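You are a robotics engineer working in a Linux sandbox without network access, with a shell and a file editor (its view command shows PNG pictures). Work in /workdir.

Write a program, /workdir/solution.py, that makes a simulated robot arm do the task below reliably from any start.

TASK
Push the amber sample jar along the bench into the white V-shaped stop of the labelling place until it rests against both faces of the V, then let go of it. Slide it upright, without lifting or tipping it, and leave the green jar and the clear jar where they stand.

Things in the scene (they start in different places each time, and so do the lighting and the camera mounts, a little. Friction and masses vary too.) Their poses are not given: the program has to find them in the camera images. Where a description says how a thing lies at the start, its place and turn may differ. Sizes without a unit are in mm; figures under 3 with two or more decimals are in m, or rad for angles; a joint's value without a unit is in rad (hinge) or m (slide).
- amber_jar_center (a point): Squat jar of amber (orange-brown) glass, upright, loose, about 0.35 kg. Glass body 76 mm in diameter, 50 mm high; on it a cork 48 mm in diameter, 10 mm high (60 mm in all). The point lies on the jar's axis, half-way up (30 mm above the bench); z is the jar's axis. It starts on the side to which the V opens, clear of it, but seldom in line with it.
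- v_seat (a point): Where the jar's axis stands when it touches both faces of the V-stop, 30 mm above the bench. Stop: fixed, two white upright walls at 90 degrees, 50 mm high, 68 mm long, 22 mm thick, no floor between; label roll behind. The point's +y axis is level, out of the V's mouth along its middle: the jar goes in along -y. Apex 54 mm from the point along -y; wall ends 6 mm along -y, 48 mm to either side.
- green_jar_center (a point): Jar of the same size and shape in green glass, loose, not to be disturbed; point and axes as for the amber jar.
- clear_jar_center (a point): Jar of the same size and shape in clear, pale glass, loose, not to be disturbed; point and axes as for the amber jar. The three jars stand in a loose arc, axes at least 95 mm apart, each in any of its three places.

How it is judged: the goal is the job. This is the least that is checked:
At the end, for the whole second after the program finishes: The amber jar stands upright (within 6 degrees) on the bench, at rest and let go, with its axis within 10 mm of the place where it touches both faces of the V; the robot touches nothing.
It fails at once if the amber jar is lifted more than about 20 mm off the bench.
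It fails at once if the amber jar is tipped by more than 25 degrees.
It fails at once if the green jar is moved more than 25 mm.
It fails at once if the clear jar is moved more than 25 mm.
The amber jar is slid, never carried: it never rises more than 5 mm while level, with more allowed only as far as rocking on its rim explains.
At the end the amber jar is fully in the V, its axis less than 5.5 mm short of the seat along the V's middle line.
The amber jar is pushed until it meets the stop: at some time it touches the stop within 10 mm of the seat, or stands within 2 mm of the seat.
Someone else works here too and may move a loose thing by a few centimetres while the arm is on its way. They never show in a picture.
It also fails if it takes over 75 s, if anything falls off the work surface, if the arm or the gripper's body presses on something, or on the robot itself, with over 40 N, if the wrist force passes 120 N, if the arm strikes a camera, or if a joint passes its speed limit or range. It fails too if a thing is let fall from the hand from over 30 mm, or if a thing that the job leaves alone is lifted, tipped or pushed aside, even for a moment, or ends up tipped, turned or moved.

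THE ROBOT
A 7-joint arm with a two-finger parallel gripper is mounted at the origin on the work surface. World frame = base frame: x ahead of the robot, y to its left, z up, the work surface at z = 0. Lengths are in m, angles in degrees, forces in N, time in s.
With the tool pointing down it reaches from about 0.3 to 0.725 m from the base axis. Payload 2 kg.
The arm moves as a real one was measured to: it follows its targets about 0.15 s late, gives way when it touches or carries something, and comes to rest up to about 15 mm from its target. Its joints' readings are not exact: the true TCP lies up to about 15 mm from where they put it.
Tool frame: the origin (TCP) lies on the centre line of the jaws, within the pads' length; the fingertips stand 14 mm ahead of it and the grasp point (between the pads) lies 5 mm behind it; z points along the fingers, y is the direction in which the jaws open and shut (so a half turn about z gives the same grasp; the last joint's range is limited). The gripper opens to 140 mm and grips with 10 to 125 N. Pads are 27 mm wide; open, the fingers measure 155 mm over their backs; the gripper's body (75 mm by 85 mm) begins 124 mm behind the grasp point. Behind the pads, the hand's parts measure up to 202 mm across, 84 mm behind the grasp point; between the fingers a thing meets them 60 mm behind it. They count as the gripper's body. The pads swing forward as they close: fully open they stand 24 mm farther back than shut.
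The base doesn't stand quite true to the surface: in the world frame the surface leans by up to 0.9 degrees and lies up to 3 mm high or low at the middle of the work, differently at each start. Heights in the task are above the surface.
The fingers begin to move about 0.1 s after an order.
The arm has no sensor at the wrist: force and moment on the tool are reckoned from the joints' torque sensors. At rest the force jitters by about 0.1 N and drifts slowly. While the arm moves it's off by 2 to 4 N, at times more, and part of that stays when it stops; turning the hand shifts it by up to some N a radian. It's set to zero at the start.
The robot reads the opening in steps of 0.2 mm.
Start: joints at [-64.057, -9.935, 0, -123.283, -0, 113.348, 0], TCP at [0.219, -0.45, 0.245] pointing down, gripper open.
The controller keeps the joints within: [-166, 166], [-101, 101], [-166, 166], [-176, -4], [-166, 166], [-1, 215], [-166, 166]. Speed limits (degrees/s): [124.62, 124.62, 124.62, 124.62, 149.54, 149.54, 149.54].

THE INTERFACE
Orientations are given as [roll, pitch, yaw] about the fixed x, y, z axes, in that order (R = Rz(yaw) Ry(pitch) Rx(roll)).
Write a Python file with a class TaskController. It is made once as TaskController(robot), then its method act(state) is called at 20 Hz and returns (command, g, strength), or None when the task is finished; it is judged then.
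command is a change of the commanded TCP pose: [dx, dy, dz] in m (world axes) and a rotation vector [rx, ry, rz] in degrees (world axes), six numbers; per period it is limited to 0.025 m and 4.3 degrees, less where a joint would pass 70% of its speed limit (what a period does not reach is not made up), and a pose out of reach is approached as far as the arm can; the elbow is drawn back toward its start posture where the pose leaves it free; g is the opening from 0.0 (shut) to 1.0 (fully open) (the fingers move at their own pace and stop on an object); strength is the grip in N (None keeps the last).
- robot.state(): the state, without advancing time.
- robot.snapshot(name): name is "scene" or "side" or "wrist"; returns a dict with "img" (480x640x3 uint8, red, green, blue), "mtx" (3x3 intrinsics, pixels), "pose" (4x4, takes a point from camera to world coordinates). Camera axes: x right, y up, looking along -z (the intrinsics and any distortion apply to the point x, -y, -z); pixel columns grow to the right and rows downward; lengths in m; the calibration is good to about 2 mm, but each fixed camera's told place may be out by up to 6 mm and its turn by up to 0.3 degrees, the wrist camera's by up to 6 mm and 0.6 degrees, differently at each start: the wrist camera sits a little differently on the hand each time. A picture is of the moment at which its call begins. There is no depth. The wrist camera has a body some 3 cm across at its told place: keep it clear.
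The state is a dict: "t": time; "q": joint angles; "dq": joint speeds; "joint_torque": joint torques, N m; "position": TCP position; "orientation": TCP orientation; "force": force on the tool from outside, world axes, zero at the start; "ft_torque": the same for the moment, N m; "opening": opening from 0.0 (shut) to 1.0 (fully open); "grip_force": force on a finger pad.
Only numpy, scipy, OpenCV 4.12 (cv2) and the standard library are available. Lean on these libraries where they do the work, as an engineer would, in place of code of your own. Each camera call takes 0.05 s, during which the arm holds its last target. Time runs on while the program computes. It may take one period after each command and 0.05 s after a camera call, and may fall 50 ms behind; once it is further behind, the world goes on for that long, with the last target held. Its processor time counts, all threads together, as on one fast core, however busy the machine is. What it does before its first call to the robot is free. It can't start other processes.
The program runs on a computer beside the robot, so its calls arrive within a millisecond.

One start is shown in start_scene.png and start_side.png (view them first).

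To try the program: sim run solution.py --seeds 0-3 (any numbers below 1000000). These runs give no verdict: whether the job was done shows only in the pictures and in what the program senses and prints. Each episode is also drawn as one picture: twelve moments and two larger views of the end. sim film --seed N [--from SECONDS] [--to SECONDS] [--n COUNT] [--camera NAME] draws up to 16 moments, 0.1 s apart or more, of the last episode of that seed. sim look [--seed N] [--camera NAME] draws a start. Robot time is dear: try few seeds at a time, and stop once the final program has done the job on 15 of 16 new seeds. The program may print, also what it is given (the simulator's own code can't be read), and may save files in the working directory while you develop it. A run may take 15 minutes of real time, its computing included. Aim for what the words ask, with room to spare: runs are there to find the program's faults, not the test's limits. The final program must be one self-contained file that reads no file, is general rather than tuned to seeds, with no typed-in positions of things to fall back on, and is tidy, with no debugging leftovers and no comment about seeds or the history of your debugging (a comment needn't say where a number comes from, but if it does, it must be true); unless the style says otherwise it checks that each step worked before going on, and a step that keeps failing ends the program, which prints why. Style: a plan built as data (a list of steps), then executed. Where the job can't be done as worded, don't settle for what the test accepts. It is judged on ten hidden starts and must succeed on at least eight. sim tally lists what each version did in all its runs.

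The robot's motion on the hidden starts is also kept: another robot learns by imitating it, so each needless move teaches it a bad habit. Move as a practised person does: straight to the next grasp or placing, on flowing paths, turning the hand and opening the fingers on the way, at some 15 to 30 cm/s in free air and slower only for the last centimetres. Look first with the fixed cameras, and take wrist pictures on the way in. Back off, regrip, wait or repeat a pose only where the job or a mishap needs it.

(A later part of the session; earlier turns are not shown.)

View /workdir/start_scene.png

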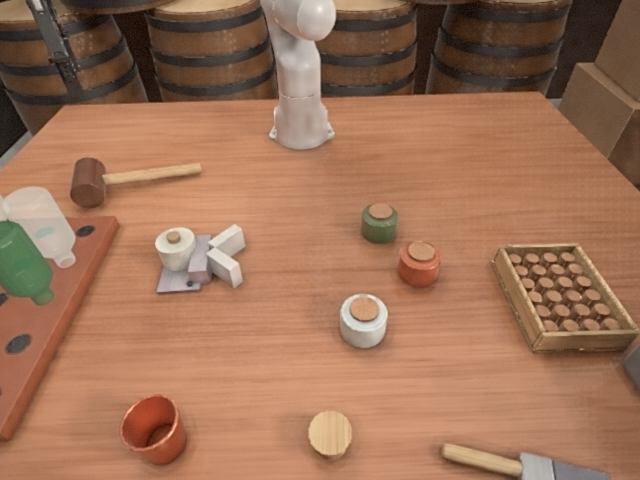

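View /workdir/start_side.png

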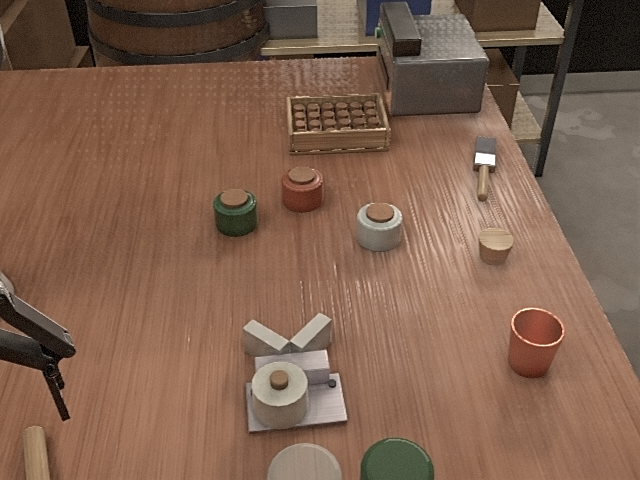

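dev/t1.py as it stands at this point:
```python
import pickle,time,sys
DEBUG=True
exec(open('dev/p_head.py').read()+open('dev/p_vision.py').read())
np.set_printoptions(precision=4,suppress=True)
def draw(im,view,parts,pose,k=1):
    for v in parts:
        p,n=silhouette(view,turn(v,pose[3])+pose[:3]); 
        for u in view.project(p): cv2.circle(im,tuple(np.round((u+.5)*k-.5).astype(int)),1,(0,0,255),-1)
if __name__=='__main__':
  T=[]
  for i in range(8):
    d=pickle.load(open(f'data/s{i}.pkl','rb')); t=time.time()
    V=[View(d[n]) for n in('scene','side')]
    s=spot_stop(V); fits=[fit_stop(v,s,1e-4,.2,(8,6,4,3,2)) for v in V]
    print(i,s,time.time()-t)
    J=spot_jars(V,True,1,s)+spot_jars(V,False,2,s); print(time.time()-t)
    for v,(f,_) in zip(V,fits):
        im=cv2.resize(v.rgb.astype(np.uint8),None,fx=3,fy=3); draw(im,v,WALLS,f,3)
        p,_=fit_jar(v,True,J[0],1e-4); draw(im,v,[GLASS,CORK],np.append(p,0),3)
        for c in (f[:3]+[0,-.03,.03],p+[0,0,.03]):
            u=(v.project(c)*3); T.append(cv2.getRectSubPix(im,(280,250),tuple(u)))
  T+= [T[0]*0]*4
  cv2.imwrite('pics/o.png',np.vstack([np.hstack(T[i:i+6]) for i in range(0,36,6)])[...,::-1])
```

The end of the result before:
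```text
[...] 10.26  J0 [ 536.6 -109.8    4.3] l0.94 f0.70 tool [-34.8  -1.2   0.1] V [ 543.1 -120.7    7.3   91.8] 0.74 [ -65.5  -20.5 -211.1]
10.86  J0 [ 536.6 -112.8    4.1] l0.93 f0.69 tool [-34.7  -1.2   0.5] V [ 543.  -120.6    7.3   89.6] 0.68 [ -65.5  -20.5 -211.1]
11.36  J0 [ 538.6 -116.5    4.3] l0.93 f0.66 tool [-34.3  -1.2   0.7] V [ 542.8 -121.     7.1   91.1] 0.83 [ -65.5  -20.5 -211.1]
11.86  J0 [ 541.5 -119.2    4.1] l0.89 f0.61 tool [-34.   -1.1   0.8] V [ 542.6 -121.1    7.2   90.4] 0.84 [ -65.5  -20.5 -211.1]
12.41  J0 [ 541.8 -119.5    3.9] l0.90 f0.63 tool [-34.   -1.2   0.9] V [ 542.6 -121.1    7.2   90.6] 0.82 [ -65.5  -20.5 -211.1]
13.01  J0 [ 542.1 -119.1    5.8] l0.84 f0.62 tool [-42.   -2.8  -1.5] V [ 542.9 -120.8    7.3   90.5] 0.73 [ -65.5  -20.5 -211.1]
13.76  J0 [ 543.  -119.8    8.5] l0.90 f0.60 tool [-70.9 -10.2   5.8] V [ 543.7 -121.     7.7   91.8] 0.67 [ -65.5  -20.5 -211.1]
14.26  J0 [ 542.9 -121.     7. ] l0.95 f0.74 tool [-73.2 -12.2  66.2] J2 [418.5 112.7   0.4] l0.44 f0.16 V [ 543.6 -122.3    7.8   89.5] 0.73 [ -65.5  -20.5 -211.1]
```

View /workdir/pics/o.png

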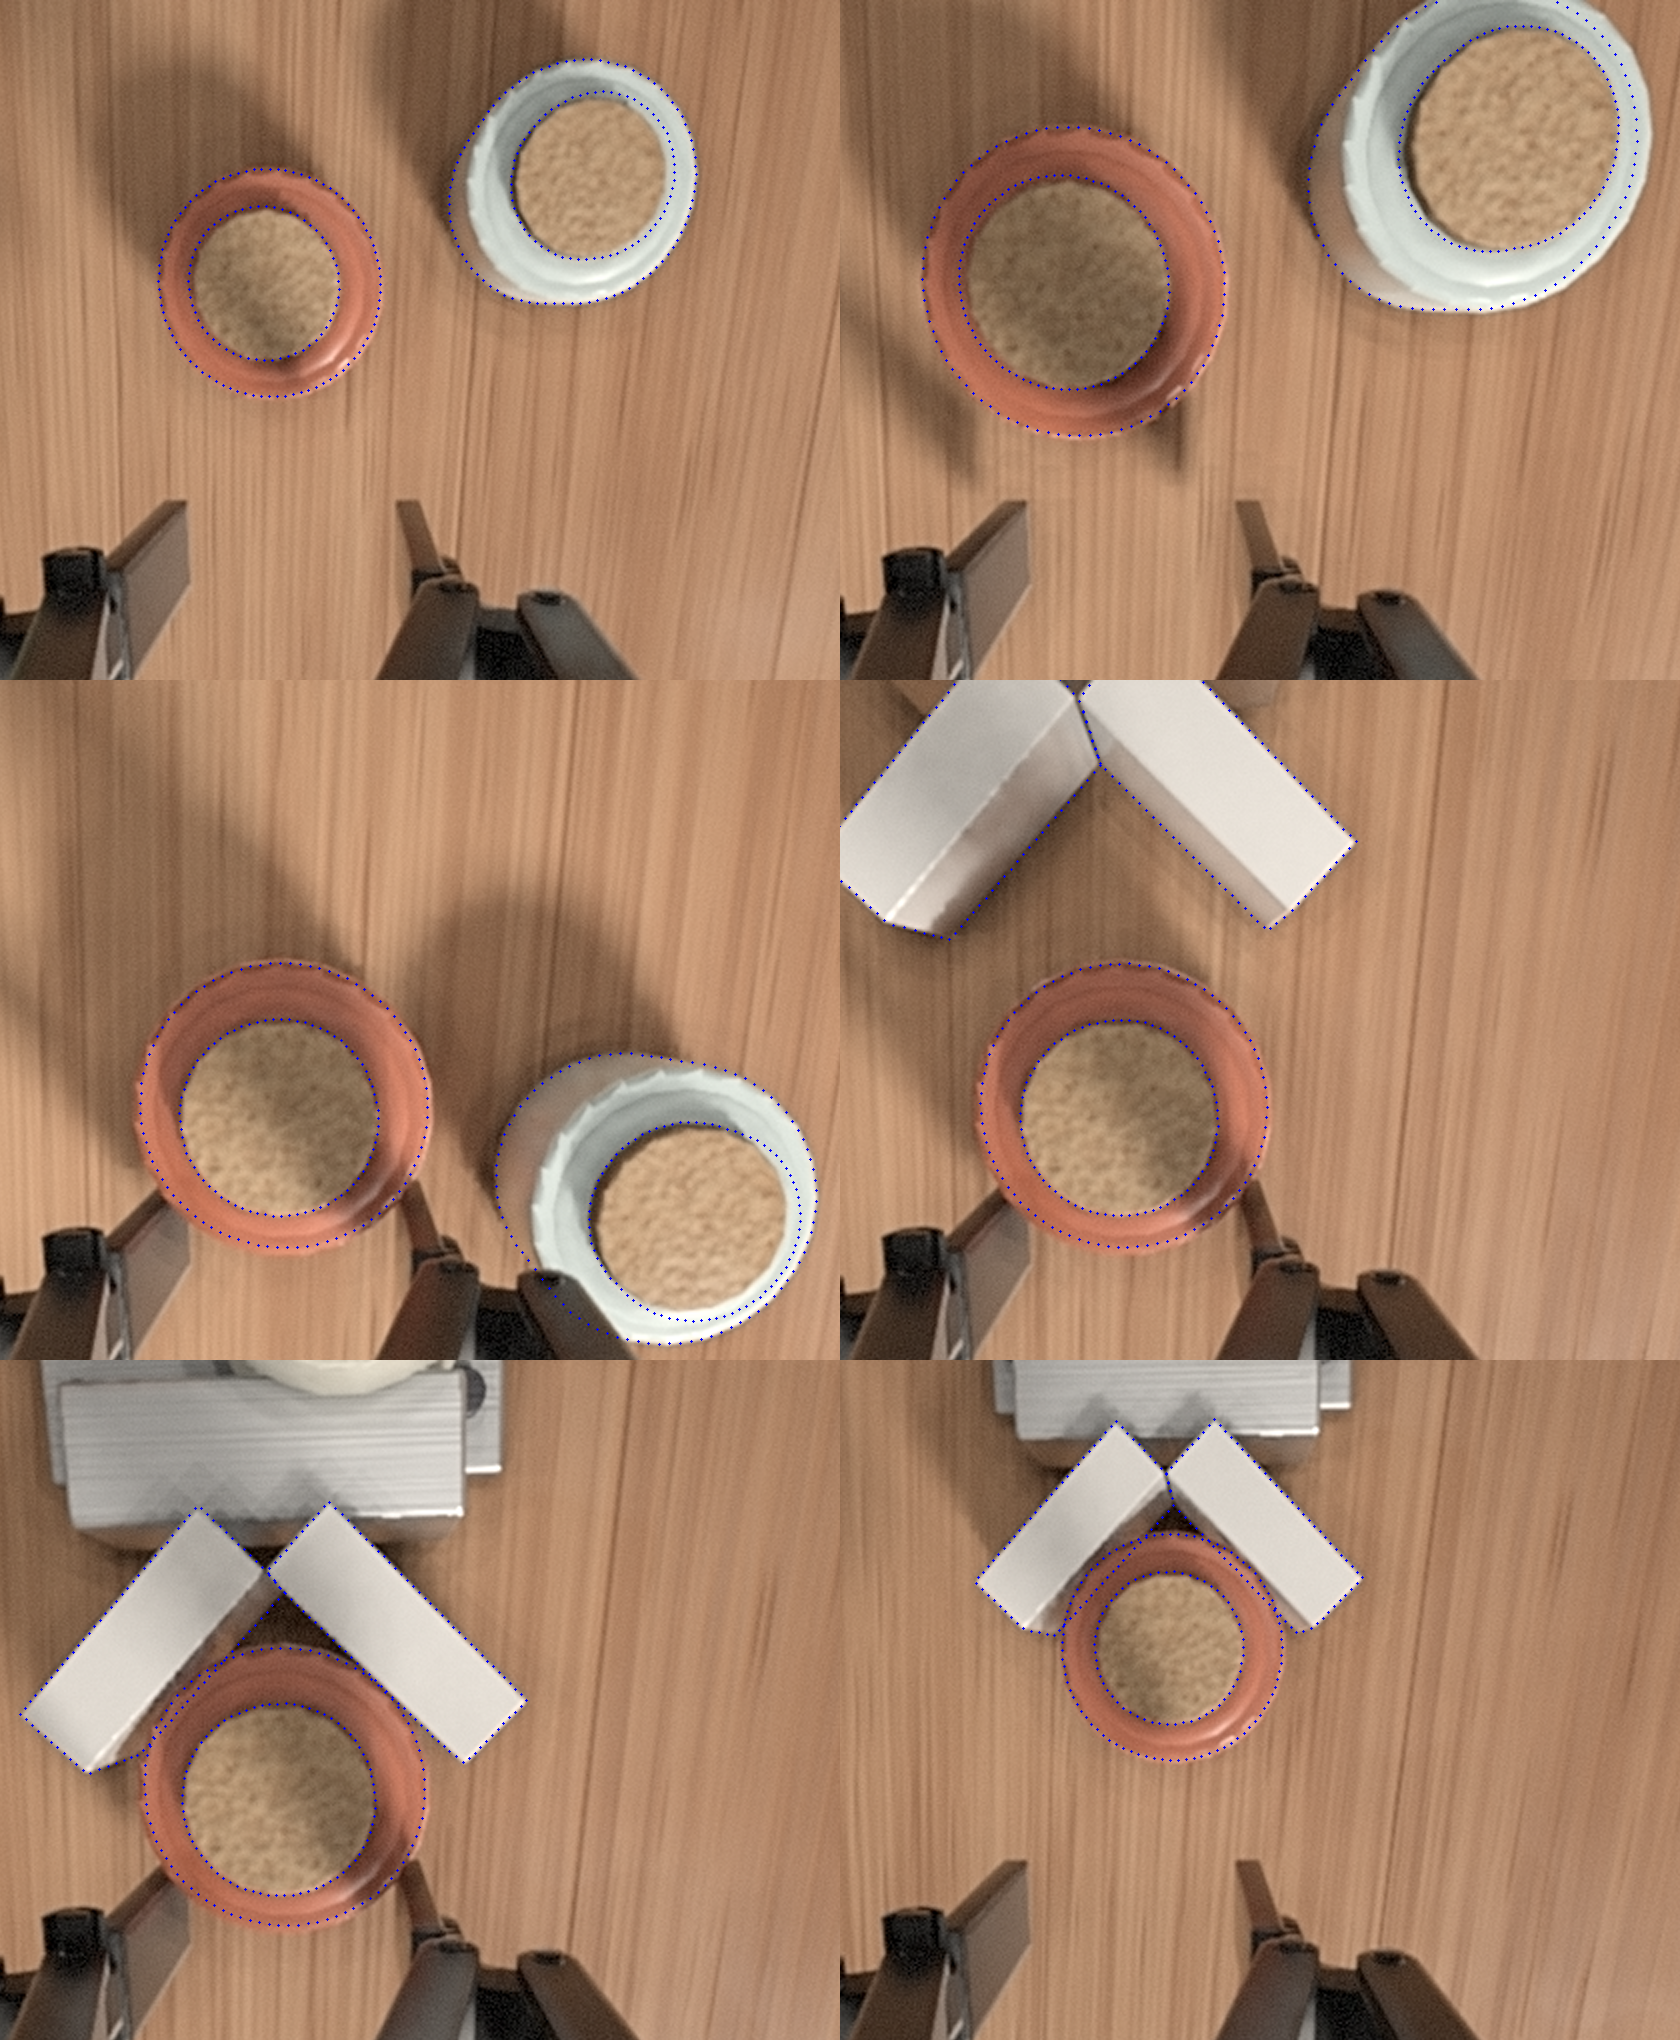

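```bash
cd /workdir; cat > dev/t6.py <<'E'
import sys; sys.path.insert(0,'dev')
from t1 import *
import itertools
d=pickle.load(open('data/exp.pkl','rb'))
def tool(st):
    T=np.eye(4); T[:3,:3]=Rotation.from_euler('xyz',st['orientation'],degrees=True).as_matrix(); T[:3,3]=st['position']; return T
cases=[(8,1,[.5307,.143]),(8,-1,[.4297,.1053]),(11,1,[.53,.144]),(11,-1,[.429,.106]),(14,1,[.529,.087]),(14,-1,[.4266,.1056]),(7,-1,[.706,.168]),(26,1,[.543,-.121]),(6,-1,[.428,.1066])]
V={k:View(d['shots'][k][1]) for k,_,_ in cases}
res=[]
for zs,rc,zc in itertools.product((.043,.045,.047),(.0225,.023,.0235),(.058,.060)):
    G=np.vstack([ring(r,z,48) for r,z in((.036,0),(.038,.003),(.038,zs),(.036,zs+.003),(.03,.05))]); C=np.vstack([ring(rc-.0005,.05,32),ring(rc,zc,32)])
    F=[fit_outline(V[k],60*np.minimum(V[k].redness,1.9) if s>0 else V[k].tint,[(G,s),(C,-s)],np.r_[p,.007,0],(.02,.02,.01,1e-4)) for k,s,p in cases]
    print(zs,rc,zc,np.mean([f for _,f in F]).round(2),np.array([p[2]*1e3 for p,_ in F]).round(1))
def pads(op,tip,w=.027,L=.06): return [np.array([[x*w/2,s*(op/2+t*.0075),tip-l*L] for x in(-1,1) for t in(0,1) for l in(0,1)]) for s in(-1,1)]
T=[]
S=[(d['shots'][k],.06,.010) for k in(3,8)]+[((e['state'],e['wrist']),.14,-.010) for e in [pickle.load(open(f'data/s{i}.pkl','rb')) for i in (6,0)]]
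for (st,s),op,tip in S:
    v=View(s); v.pose=np.linalg.inv(tool(st))@v.pose
    im=cv2.resize(s['img'],None,fx=4,fy=4,interpolation=cv2.INTER_CUBIC)
    draw(im,v,pads(op,tip),np.zeros(4),4); T.append(im[920:1400,300:2000])
cv2.imwrite('pics/o.png',np.vstack(T)[...,::-1])
E
python3 dev/t6.py
```

View /workdir/pics/o.png

```text
0.043 0.0225 0.058 0.6 [ 9.  12.6  9.8 19.2 10.3 17.7  0.   8.9 11.1]
0.043 0.0225 0.06 0.6 [ 8.7 12.4  9.6 15.3  9.8 12.3  0.3  8.5 11. ]
0.043 0.023 0.058 0.65 [ 8.7 13.1 10.7 14.9 10.5 13.2  1.7  8.2 10.9]
0.043 0.023 0.06 0.64 [ 8.6 13.7 10.7 10.8  9.8  9.   2.   8.2 10.7]
0.043 0.0235 0.058 0.73 [ 8.9 13.3  9.8 11.3  9.2 10.4  3.8  8.8 10.7]
0.043 0.0235 0.06 0.69 [ 8.6 12.7  9.3  8.5  7.4  6.9  3.8  8.2 10.5]
0.045 0.0225 0.058 0.57 [ 7.3 10.5  7.9 16.6  9.2 15.8  0.4  7.4  9.2]
0.045 0.0225 0.06 0.6 [ 7.  10.4  7.8 15.2  8.3 12.8  0.4  7.   9.1]
0.045 0.023 0.058 0.67 [ 7.  10.8  8.  14.4  9.3 13.1  1.5  6.5  9.1]
0.045 0.023 0.06 0.66 [ 6.8 11.5  8.6 10.9  8.6  9.8  1.6  6.2  8.9]
0.045 0.0235 0.058 0.75 [ 7.2 11.7  8.4 11.6  8.3 11.   3.7  6.8  9. ]
0.045 0.0235 0.06 0.72 [ 6.9 10.8  7.8  8.5  7.3  9.6  3.9  6.9  8.8]
0.047 0.0225 0.058 0.51 [ 5.4  8.2  5.5 13.9  7.4 12.1 -0.7  5.9  7.1]
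0.047 0.0225 0.06 0.58 [ 5.3  8.3  5.8 13.2  7.2 11.  -0.6  5.5  7.2]
0.047 0.023 0.058 0.61 [ 5.3  9.   5.9 12.8  7.8 10.7  0.9  5.   7.3]
0.047 0.023 0.06 0.68 [ 5.1  8.9  6.1 10.8  7.4  9.3  0.9  4.6  7.2]
0.047 0.0235 0.058 0.75 [ 5.3  9.1  6.6 10.5  7.5  9.4  2.8  4.3  7.2]
0.047 0.0235 0.06 0.76 [5.3 9.  6.5 8.9 6.4 8.2 2.9 4.8 7.2]
```

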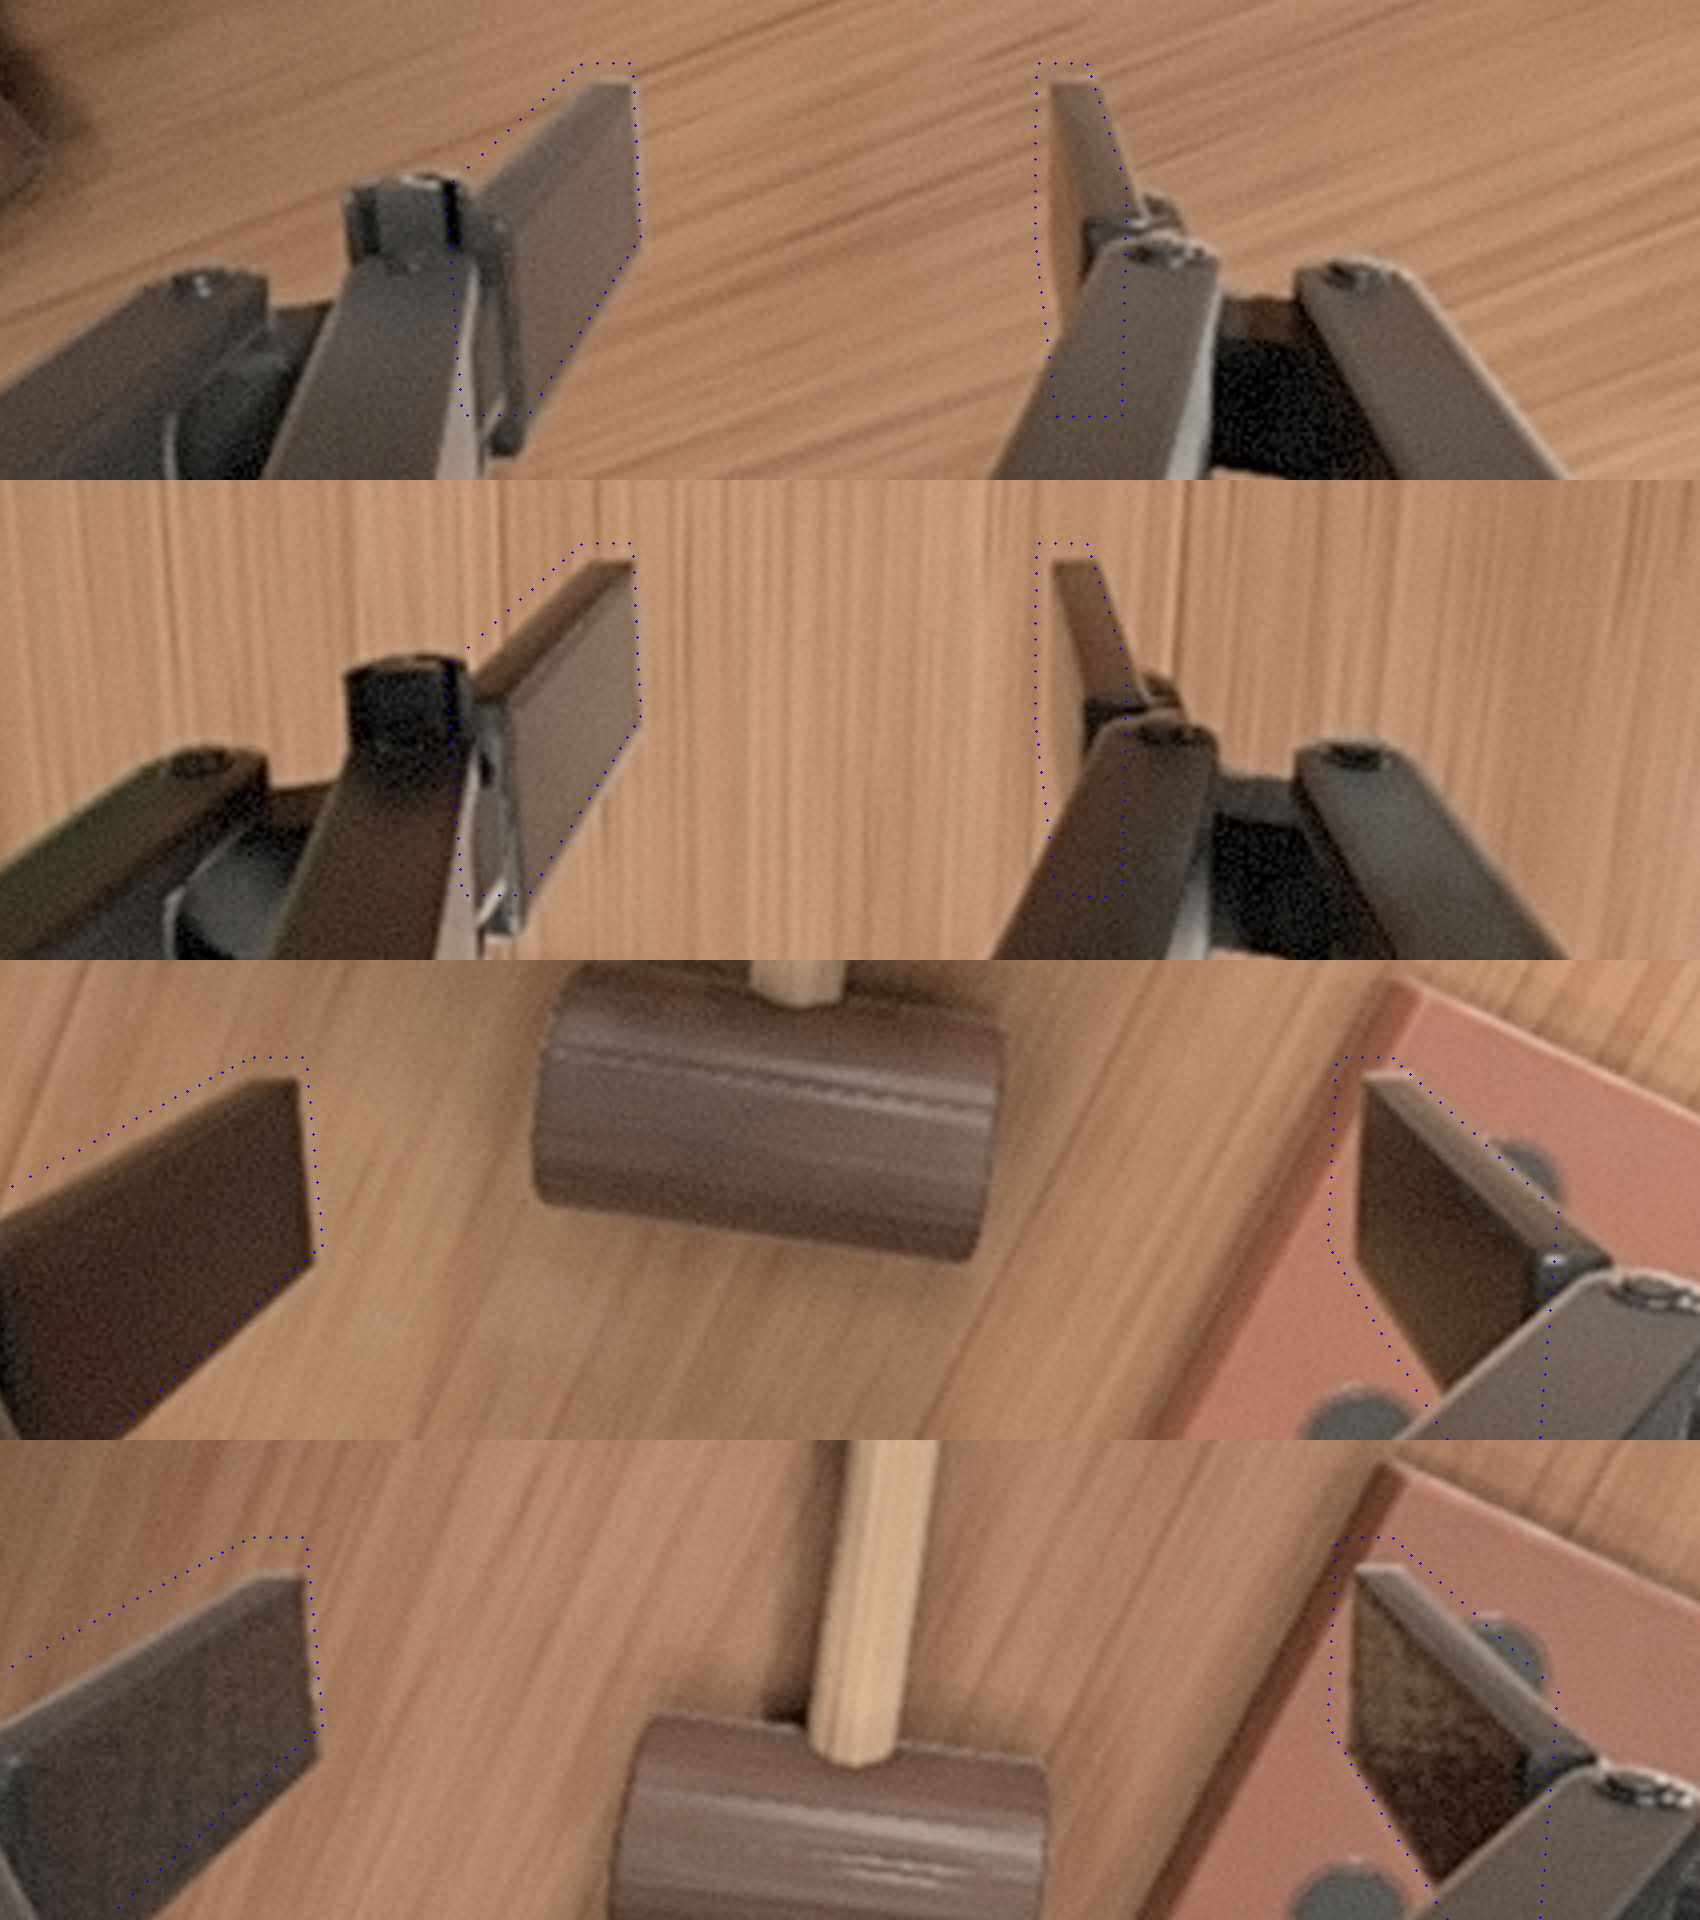

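```bash
cd /workdir; cat > dev/t7.py <<'E'
import sys; sys.path.insert(0,'dev')
from t1 import *
d=pickle.load(open('data/exp.pkl','rb'))
def tool(st):
    T=np.eye(4); T[:3,:3]=Rotation.from_euler('xyz',st['orientation'],degrees=True).as_matrix(); T[:3,3]=st['position']; return T
def pads(op,tip,w=.027,L=.06): return [np.array([[x*w/2,s*(op/2+t*.0075),tip-l*L] for x in(-1,1) for t in(0,1) for l in(0,1)]) for s in(-1,1)]
S=[(d['shots'][k],.06,.010) for k in(3,8,10)]+[((e['state'],e['wrist']),.14,-.010) for e in [pickle.load(open(f'data/s{i}.pkl','rb')) for i in range(8)]]
T=[]
for (st,s),op,tip in S:
    v=View(s); v.pose=np.linalg.inv(tool(st))@v.pose
    p,f=fit_outline(v,v.grey,[(q,-1) for q in pads(op,tip)],np.zeros(4),(.01,.01,.01,.005),(16,10,5,3,2)); print(p*1e3,f)
    im=cv2.resize(s['img'],None,fx=2,fy=2,interpolation=cv2.INTER_CUBIC)
    draw(im,v,pads(op,tip),p,2); T.append(im[470:720,120:1000])
cv2.imwrite('pics/o.png',np.vstack([np.hstack(T[i:i+2]) for i in range(1,11,2)])[...,::-1])
E
python3 dev/t7.py
cat > dev/arm.py <<'E'
import numpy as np, pickle
from scipy.spatial.transform import Rotation as R
DH=[(0,.333,0),(0,0,-1),(0,.316,1),(.0825,0,1),(-.0825,.384,-1),(0,0,1),(.088,0,1)]
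def fk(q,L=0.107+0.2,jac=False):
    T=np.eye(4); ax=[]
    for (a,d,al),t in zip(DH,q):
        ca,sa=(1,0) if al==0 else (0,al); c,s=np.cos(t),np.sin(t)
        T=T@np.array([[c,-s,0,a],[s*ca,c*ca,-sa,-d*sa],[s*sa,c*sa,ca,d*ca],[0,0,0,1]]); ax.append((T[:3,2].copy(),T[:3,3].copy()))
    p=T[:3,3]+L*T[:3,2]
    if jac: return p,T[:3,:3],np.array([np.r_[np.cross(z,p-o),z] for z,o in ax]).T
    return p,T[:3,:3]
def ik(q,p,Rm,L):
    q=q.copy()
    for _ in range(4):
        a,b,J=fk(q,L,True); e=np.r_[p-a,R.from_matrix(Rm@b.T).as_rotvec()]; q+=np.linalg.pinv(J)@e
    return q
if __name__=='__main__':
    np.set_printoptions(precision=2,suppress=True,linewidth=200)
    d=pickle.load(open('data/exp.pkl','rb')); st=d['log'][0][0]; q=np.radians(st['q']); p,Rm=fk(q,0); L=(st['position']-p)@Rm[:,2]; print(L,p+L*Rm[:,2]-st['position'],R.from_matrix(Rm).as_euler('xyz',degrees=True))
    for st,c in d['log'][::6]:
        q=np.radians(st['q']); qc=ik(q,c[:3],R.from_euler('xyz',[np.pi,0,c[3]]).as_matrix(),L)
        print('%.2f'%st['t'],st['q'],np.degrees(qc-q),st['dq'])
E
python3 dev/arm.py
```

View /workdir/pics/o.png

```text
[ 2.3744 -1.9008 -4.9053 -0.6401] 0.3893805309734513
[ 1.9888 -1.9706 -2.0366  0.2727] 0.4144144144144144
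[ 2.0498 -1.8427 -1.6401  0.4489] 0.42201834862385323
[ 5.314  -0.9321 -3.9844 -2.1035] 0.30405405405405406
[ 3.7513  4.1901 -3.3486  0.3855] 0.41496598639455784
[ 5.9196 -0.2451  0.6582  1.4689] 0.352112676056338
[3.2021 4.1972 3.4002 0.4051] 0.45714285714285713
[ 0.3366 -0.0957  1.7435  0.1195] 0.36428571428571427
[-2.8541 -1.2792 -0.6988  3.6063] 0.3916083916083916
[3.9913 2.3874 1.899  0.0119] 0.5602836879432624
[4.2626 5.1287 3.9011 3.2477] 0.4460431654676259
0.3368659999999999 [-0. -0.  0.] [180.     0.02 -64.06]
0.26 [ -64.06   -9.94    0.   -123.31   -0.    113.35    0.  ] [ 0.02 -0.07  0.01 -0.09  0.    0.04 -0.06] [-0.05 -0.02  0.06  0.02  0.04  0.01  0.01]
0.56 [ -64.03   -9.94    0.21 -123.46   -0.    113.35   -0.02] [ 0.97 -2.11  0.59 -2.64  0.18  0.7  -2.71] [ 1.13  0.03  2.93 -2.39  0.06  0.02 -1.3 ]
0.91 [ -62.11  -11.55    1.68 -126.29    0.    113.35   -3.12] [ 2.4  -5.7   1.14 -6.53  0.92  2.23 -6.72] [  9.17 -12.6    5.26 -15.78  -0.08  -0.02 -19.76]
1.26 [ -57.1   -17.51    4.21 -133.62    0.45  113.56  -10.47] [ 4.08 -5.99  1.23 -7.1   1.98  3.73 -8.83] [ 16.44 -17.59   7.06 -21.72   2.86   3.88 -19.45]
1.56 [ -50.5   -22.44    6.98 -140.22    2.14  115.09  -18.41] [ 5.63 -5.09  1.58 -6.05  2.36  3.84 -9.49] [ 28.28 -15.72  11.09 -21.56   6.05   6.41 -26.52]
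1.91 [ -40.61  -26.32   10.42 -146.      4.47  117.61  -27.34] [ 7.32 -1.53  2.42 -3.24  2.55  4.18 -9.99] [ 33.76  -3.93  14.09 -11.73  11.28   9.21 -29.28]
2.26 [ -27.8   -26.15   14.95 -148.41    6.55  121.62  -36.71] [ 5.57  3.98  2.36  1.11  1.4   4.15 -7.85] [ 30.39   5.49   9.34  -0.88   2.36  10.85 -20.38]
2.56 [ -18.92  -21.42   18.42 -146.96    6.95  126.16  -44.14] [ 4.13  7.43  2.15  4.78 -0.69  2.73 -8.83] [ 31.18  26.21  11.95  13.77   0.14  14.48 -25.45]
2.91 [ -11.25  -11.74   21.03 -140.57    5.94  129.51  -53.1 ] [ 2.35  8.14  2.56  6.49 -4.04  1.26 -6.75] [ 19.26  30.56   8.38  23.72 -10.44   7.8  -27.15]
3.26 [  -4.8    -1.25   22.44 -132.02    1.39  130.77  -60.14] [ 1.32  6.15  1.36  5.69 -4.    0.01 -5.04] [ 13.54  25.24   0.13  22.06 -10.95   0.04 -15.26]
3.56 [  -1.1     5.19   22.45 -125.99   -1.69  130.77  -64.91] [ 0.78  3.69  0.56  3.74 -2.85 -0.43 -3.14] [ 10.9   17.96   0.01  17.05  -7.8    0.06 -12.03]
3.91 [   1.49    8.67   21.36 -122.61   -2.99  130.77  -67.97] [ 0.18  0.64 -0.06  0.93 -1.43 -0.49 -0.75] [ 5.71  2.25 -6.02  2.76 -0.03 -0.02 -4.76]
4.26 [   3.79    8.76   19.   -122.38   -2.99  130.77  -68.59] [ 0.13  0.42 -0.02  0.69 -0.92 -0.47 -0.49] [ 6.71 -0.03 -6.68  0.25 -0.04 -0.03 -0.49]
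4.56 [   5.4     8.76   17.37 -122.32   -2.99  130.77  -68.71] [ 0.09  0.51  0.01  0.53 -0.64 -0.19 -0.56] [ 5.49  0.01 -5.76  0.19 -0.01  0.01 -0.42]
4.86 [   7.15    9.12   15.6  -122.31   -2.99  130.77  -68.77] [ 0.17  2.13 -0.13 -0.49 -1.14  2.82 -0.17] [ 5.91  5.24 -5.93 -0.1  -0.07 -0.01  0.03]
5.21 [   8.97   12.39   13.65 -123.09   -2.99  133.8   -68.77] [ 0.4   2.24 -0.39 -0.82 -1.99  4.25  0.4 ] [ 4.8  11.28 -5.29 -3.96 -0.07 14.39  0.02]
5.56 [  10.71   15.56   11.79 -123.74   -3.18  137.6   -68.77] [ 0.38  0.15 -0.31 -0.42 -1.58  1.87  0.24] [ 4.28  4.25 -4.24  0.01 -0.01  4.77 -0.04]
5.86 [  11.72   15.77   10.79 -123.74   -3.18  138.03  -68.77] [ 0.26 -0.1  -0.21 -0.43 -1.2   1.46 -0.02] [ 3.45 -0.   -3.45 -0.03 -0.01  0.31  0.02]
6.21 [  12.84   15.77    9.67 -123.74   -3.18  138.1   -68.77] [ 0.12 -0.15 -0.08 -0.43 -0.78  1.4  -0.31] [ 2.42  0.07 -2.46 -0.04 -0.03  0.17  0.03]
6.51 [  13.63   15.77    8.8  -123.74   -3.18  138.14  -68.82] [-0.36 -0.46 -0.13 -0.84 -0.35  1.52 -1.14] [ 2.19 -0.04 -3.35 -0.02  0.01 -0.03 -1.19]
6.86 [  13.85   15.77    7.34 -123.81   -3.18  138.14  -70.08] [-1.11 -1.33 -0.17 -2.    0.4   1.97 -2.39] [ 0.1  -0.03 -4.25 -0.95  0.01  0.18 -4.68]
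7.16 [  13.83   15.65    5.33 -124.43   -3.06  138.62  -72.32] [-1.73 -2.18 -0.18 -2.76  1.17  1.97 -3.41] [-0.65 -1.78 -6.54 -2.81  1.87  2.27 -9.2 ]
7.51 [  12.45   14.6     3.43 -125.95   -2.32  139.07  -76.03] [-2.13 -2.18 -0.44 -2.75  1.29  2.03 -4.22] [ -7.14  -3.49  -6.03  -5.06   2.06   1.3  -13.66]
7.86 [   9.95   13.62    1.63 -127.41   -1.67  139.53  -80.67] [-2.2  -1.91 -0.55 -2.33  1.32  1.9  -4.52] [ -5.93  -1.98  -3.5   -2.96   1.36   1.05 -11.08]
8.21 [   7.02   13.04   -0.27 -128.28   -1.08  139.82  -85.86] [-2.05 -1.57 -0.51 -1.8   1.33  1.72 -4.39] [ -8.79  -0.92  -4.74  -1.45   1.56   0.5  -14.59]
8.51 [   4.59   12.92   -1.59 -128.46   -0.62  139.89  -89.95] [-2.06 -1.27 -0.54 -1.36  1.32  1.57 -4.37] [ -9.79  -0.09  -5.12  -0.04   1.31   0.06 -15.13]
8.86 [   1.66   12.92   -2.77 -128.46   -0.21  139.94  -94.38] [-1.86 -0.76 -0.44 -0.61  1.29  1.27 -4.02] [ -6.66  -0.11  -2.94   0.03   1.41   0.34 -11.19]
9.21 [  -1.07   12.92   -3.68 -128.37    0.13  140.05  -98.24] [-1.34 -0.15 -0.15  0.18  1.21  0.87 -3.14] [-6.69  0.01 -1.06  0.93  0.79  0.09 -8.55]
9.51 [  -2.68   12.92   -3.93 -128.1     0.3   140.05 -100.3 ] [-1.01  0.21 -0.01  0.45  1.11  0.69 -2.51] [-5.46 -0.04 -0.59  0.92  0.3  -0.06 -6.17]
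9.86 [  -3.71   12.92   -3.95 -127.93    0.33  140.05 -101.44] [-0.5   0.29  0.25  0.41  1.    0.66 -1.6 ] [-0.28 -0.05  0.06  0.04 -0.03 -0.01 -0.58]
10.16 [  -3.72   12.92   -3.95 -127.93    0.33  140.05 -101.46] [-0.49  0.29  0.25  0.41  1.    0.66 -1.58] [-0.08  0.04 -0.02  0.03  0.   -0.01 -0.05]
10.51 [  -3.79   12.92   -3.94 -127.92    0.33  140.05 -101.46] [-0.52  0.32  0.24  0.44  1.    0.64 -1.68] [-0.45  0.01  0.22  0.01  0.01  0.    0.02]
10.81 [  -4.18   12.92   -3.77 -127.89    0.33  140.05 -101.63] [-0.66  0.44  0.16  0.6   0.98  0.58 -1.92] [-2.06  0.02  0.49  0.24 -0.05 -0.04 -1.33]
11.16 [  -4.83   12.96   -3.49 -127.77    0.36  140.05 -102.04] [-0.85  0.62  0.02  0.8   0.92  0.47 -2.18] [-1.73  0.52  0.86  0.76  0.49  0.02 -1.45]
11.51 [  -5.52   13.25   -3.17 -127.34    0.75  140.05 -102.74] [-0.87  0.52 -0.17  0.66  0.5   0.38 -2.06] [-1.5   0.79  0.8   0.94  0.88 -0.   -1.57]
11.81 [  -6.02   13.44   -2.92 -127.06    1.02  140.05 -103.2 ] [-0.76  0.4  -0.25  0.48  0.17  0.34 -1.76] [-1.47  0.44  0.93  0.69  0.37  0.   -0.89]
12.16 [  -6.37   13.5    -2.64 -126.98    1.04  140.05 -103.29] [-0.69  0.34 -0.26  0.41  0.05  0.34 -1.61] [-0.69 -0.    0.72 -0.06 -0.01  0.05 -0.01]
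12.51 [  -6.64   13.5    -2.38 -126.98    1.04  140.05 -103.29] [-0.62  0.32 -0.26  0.38 -0.05  0.35 -1.49] [-0.79 -0.01  0.64  0.08  0.01  0.03 -0.03]
12.81 [  -6.74   13.51   -2.21 -126.98    1.04  140.05 -103.29] [ 0.57 -0.26  0.3  -0.48 -0.35  0.64  0.52] [ 0.03  0.15  0.69 -0.01 -0.06  0.03 -0.01]
13.16 [  -6.49   13.51   -0.49 -127.15    1.04  140.05 -102.41] [ 1.23 -0.93  0.22 -1.29 -0.94  0.97  2.62] [ 3.1   0.05  4.19 -1.15 -0.05 -0.01  6.22]
13.46 [  -5.5    13.51    0.15 -127.39    1.04  140.05 -100.81] [ 0.35 -1.9  -0.33 -0.93 -0.98 -0.12  1.25] [ 0.22 -0.1   0.02 -0.01  0.03 -0.17  0.81]
13.81 [  -5.5    11.5     0.15 -127.33    1.04  139.46 -100.77] [ 0.3  -3.77 -0.28  0.22 -1.02 -4.63  1.23] [ -0.09 -12.97  -0.06   1.29  -0.03 -10.72   0.15]
14.11 [  -5.5     7.51    0.15 -126.39    1.04  134.91 -100.73] [ 0.18 -2.43 -0.16  0.66 -1.04 -4.11  1.21] [  0.06 -12.72   0.09   4.45  -0.01 -16.61   0.18]
```

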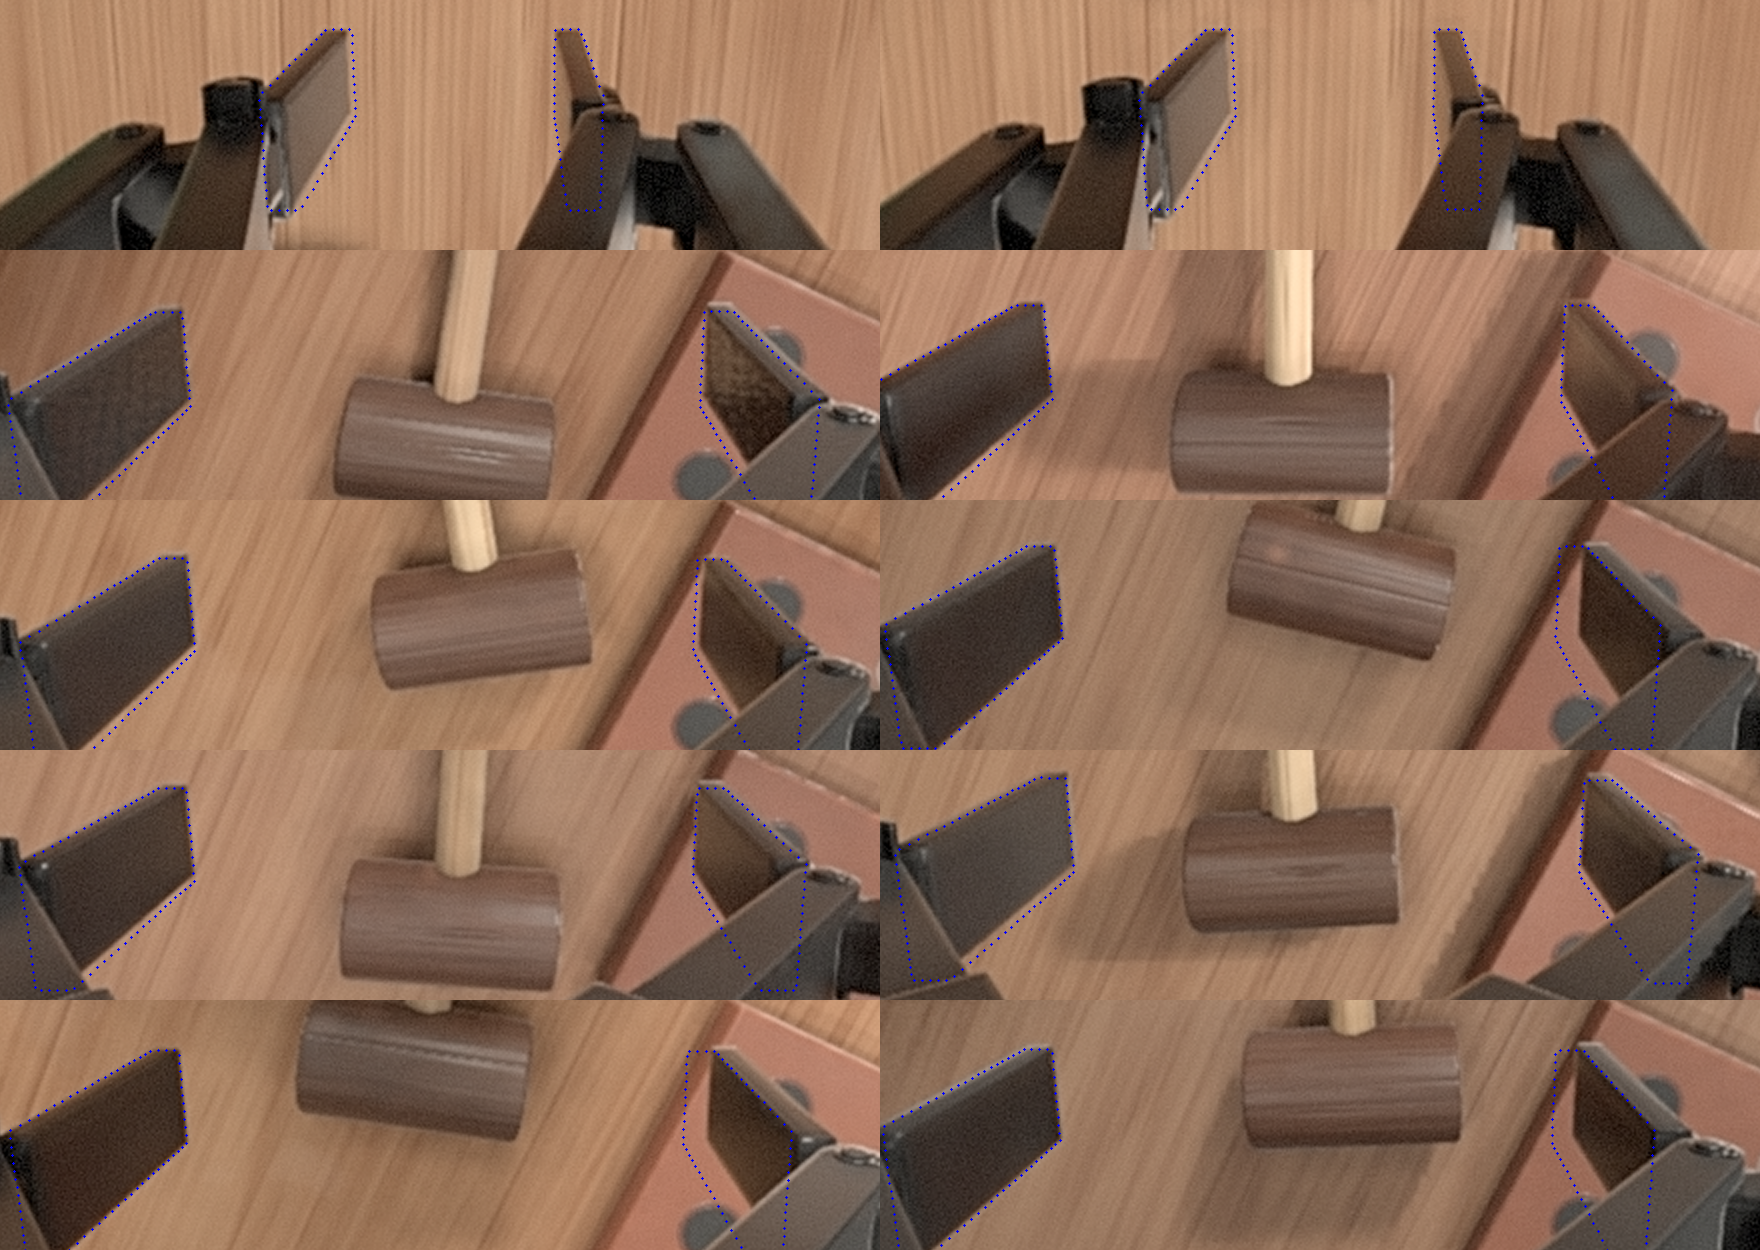

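```bash
cd /workdir; cat > dev/lag.py <<'E'
import numpy as np,pickle
from scipy import optimize,signal
d=pickle.load(open('data/exp.pkl','rb')); L=[l for l in d['log'] if l[0]['t']<10]
t=np.array([s['t'] for s,c in L]); C=np.array([c[:3] for s,c in L]); P=np.array([s['position'] for s,c in L])
tt=np.arange(t[0],t[-1],.001); U=C[np.searchsorted(t,tt+1e-6)-1]-C[0]
def f(p):
    dl,w,z=p; b,a=signal.bilinear([w*w],[1,2*z*w,w*w],1000); Y=signal.lfilter(b,a,U,axis=0)
    e=np.stack([np.interp(t-dl,tt,Y[:,k]) for k in range(3)],1)+C[0]-P
    return (e-signal.filtfilt([.25],[1,-.75],e,axis=0)*.8).ravel()*1e3
r=optimize.least_squares(f,[.03,15,1],diff_step=1e-2); print(r.x,r.fun.std(),r.x[0]+2*r.x[2]/r.x[1])
E
python3 dev/lag.py
```

```text
[ 0.09915528 13.41722398  0.5089761 ] 0.859377838684706 0.17502434466129368
```

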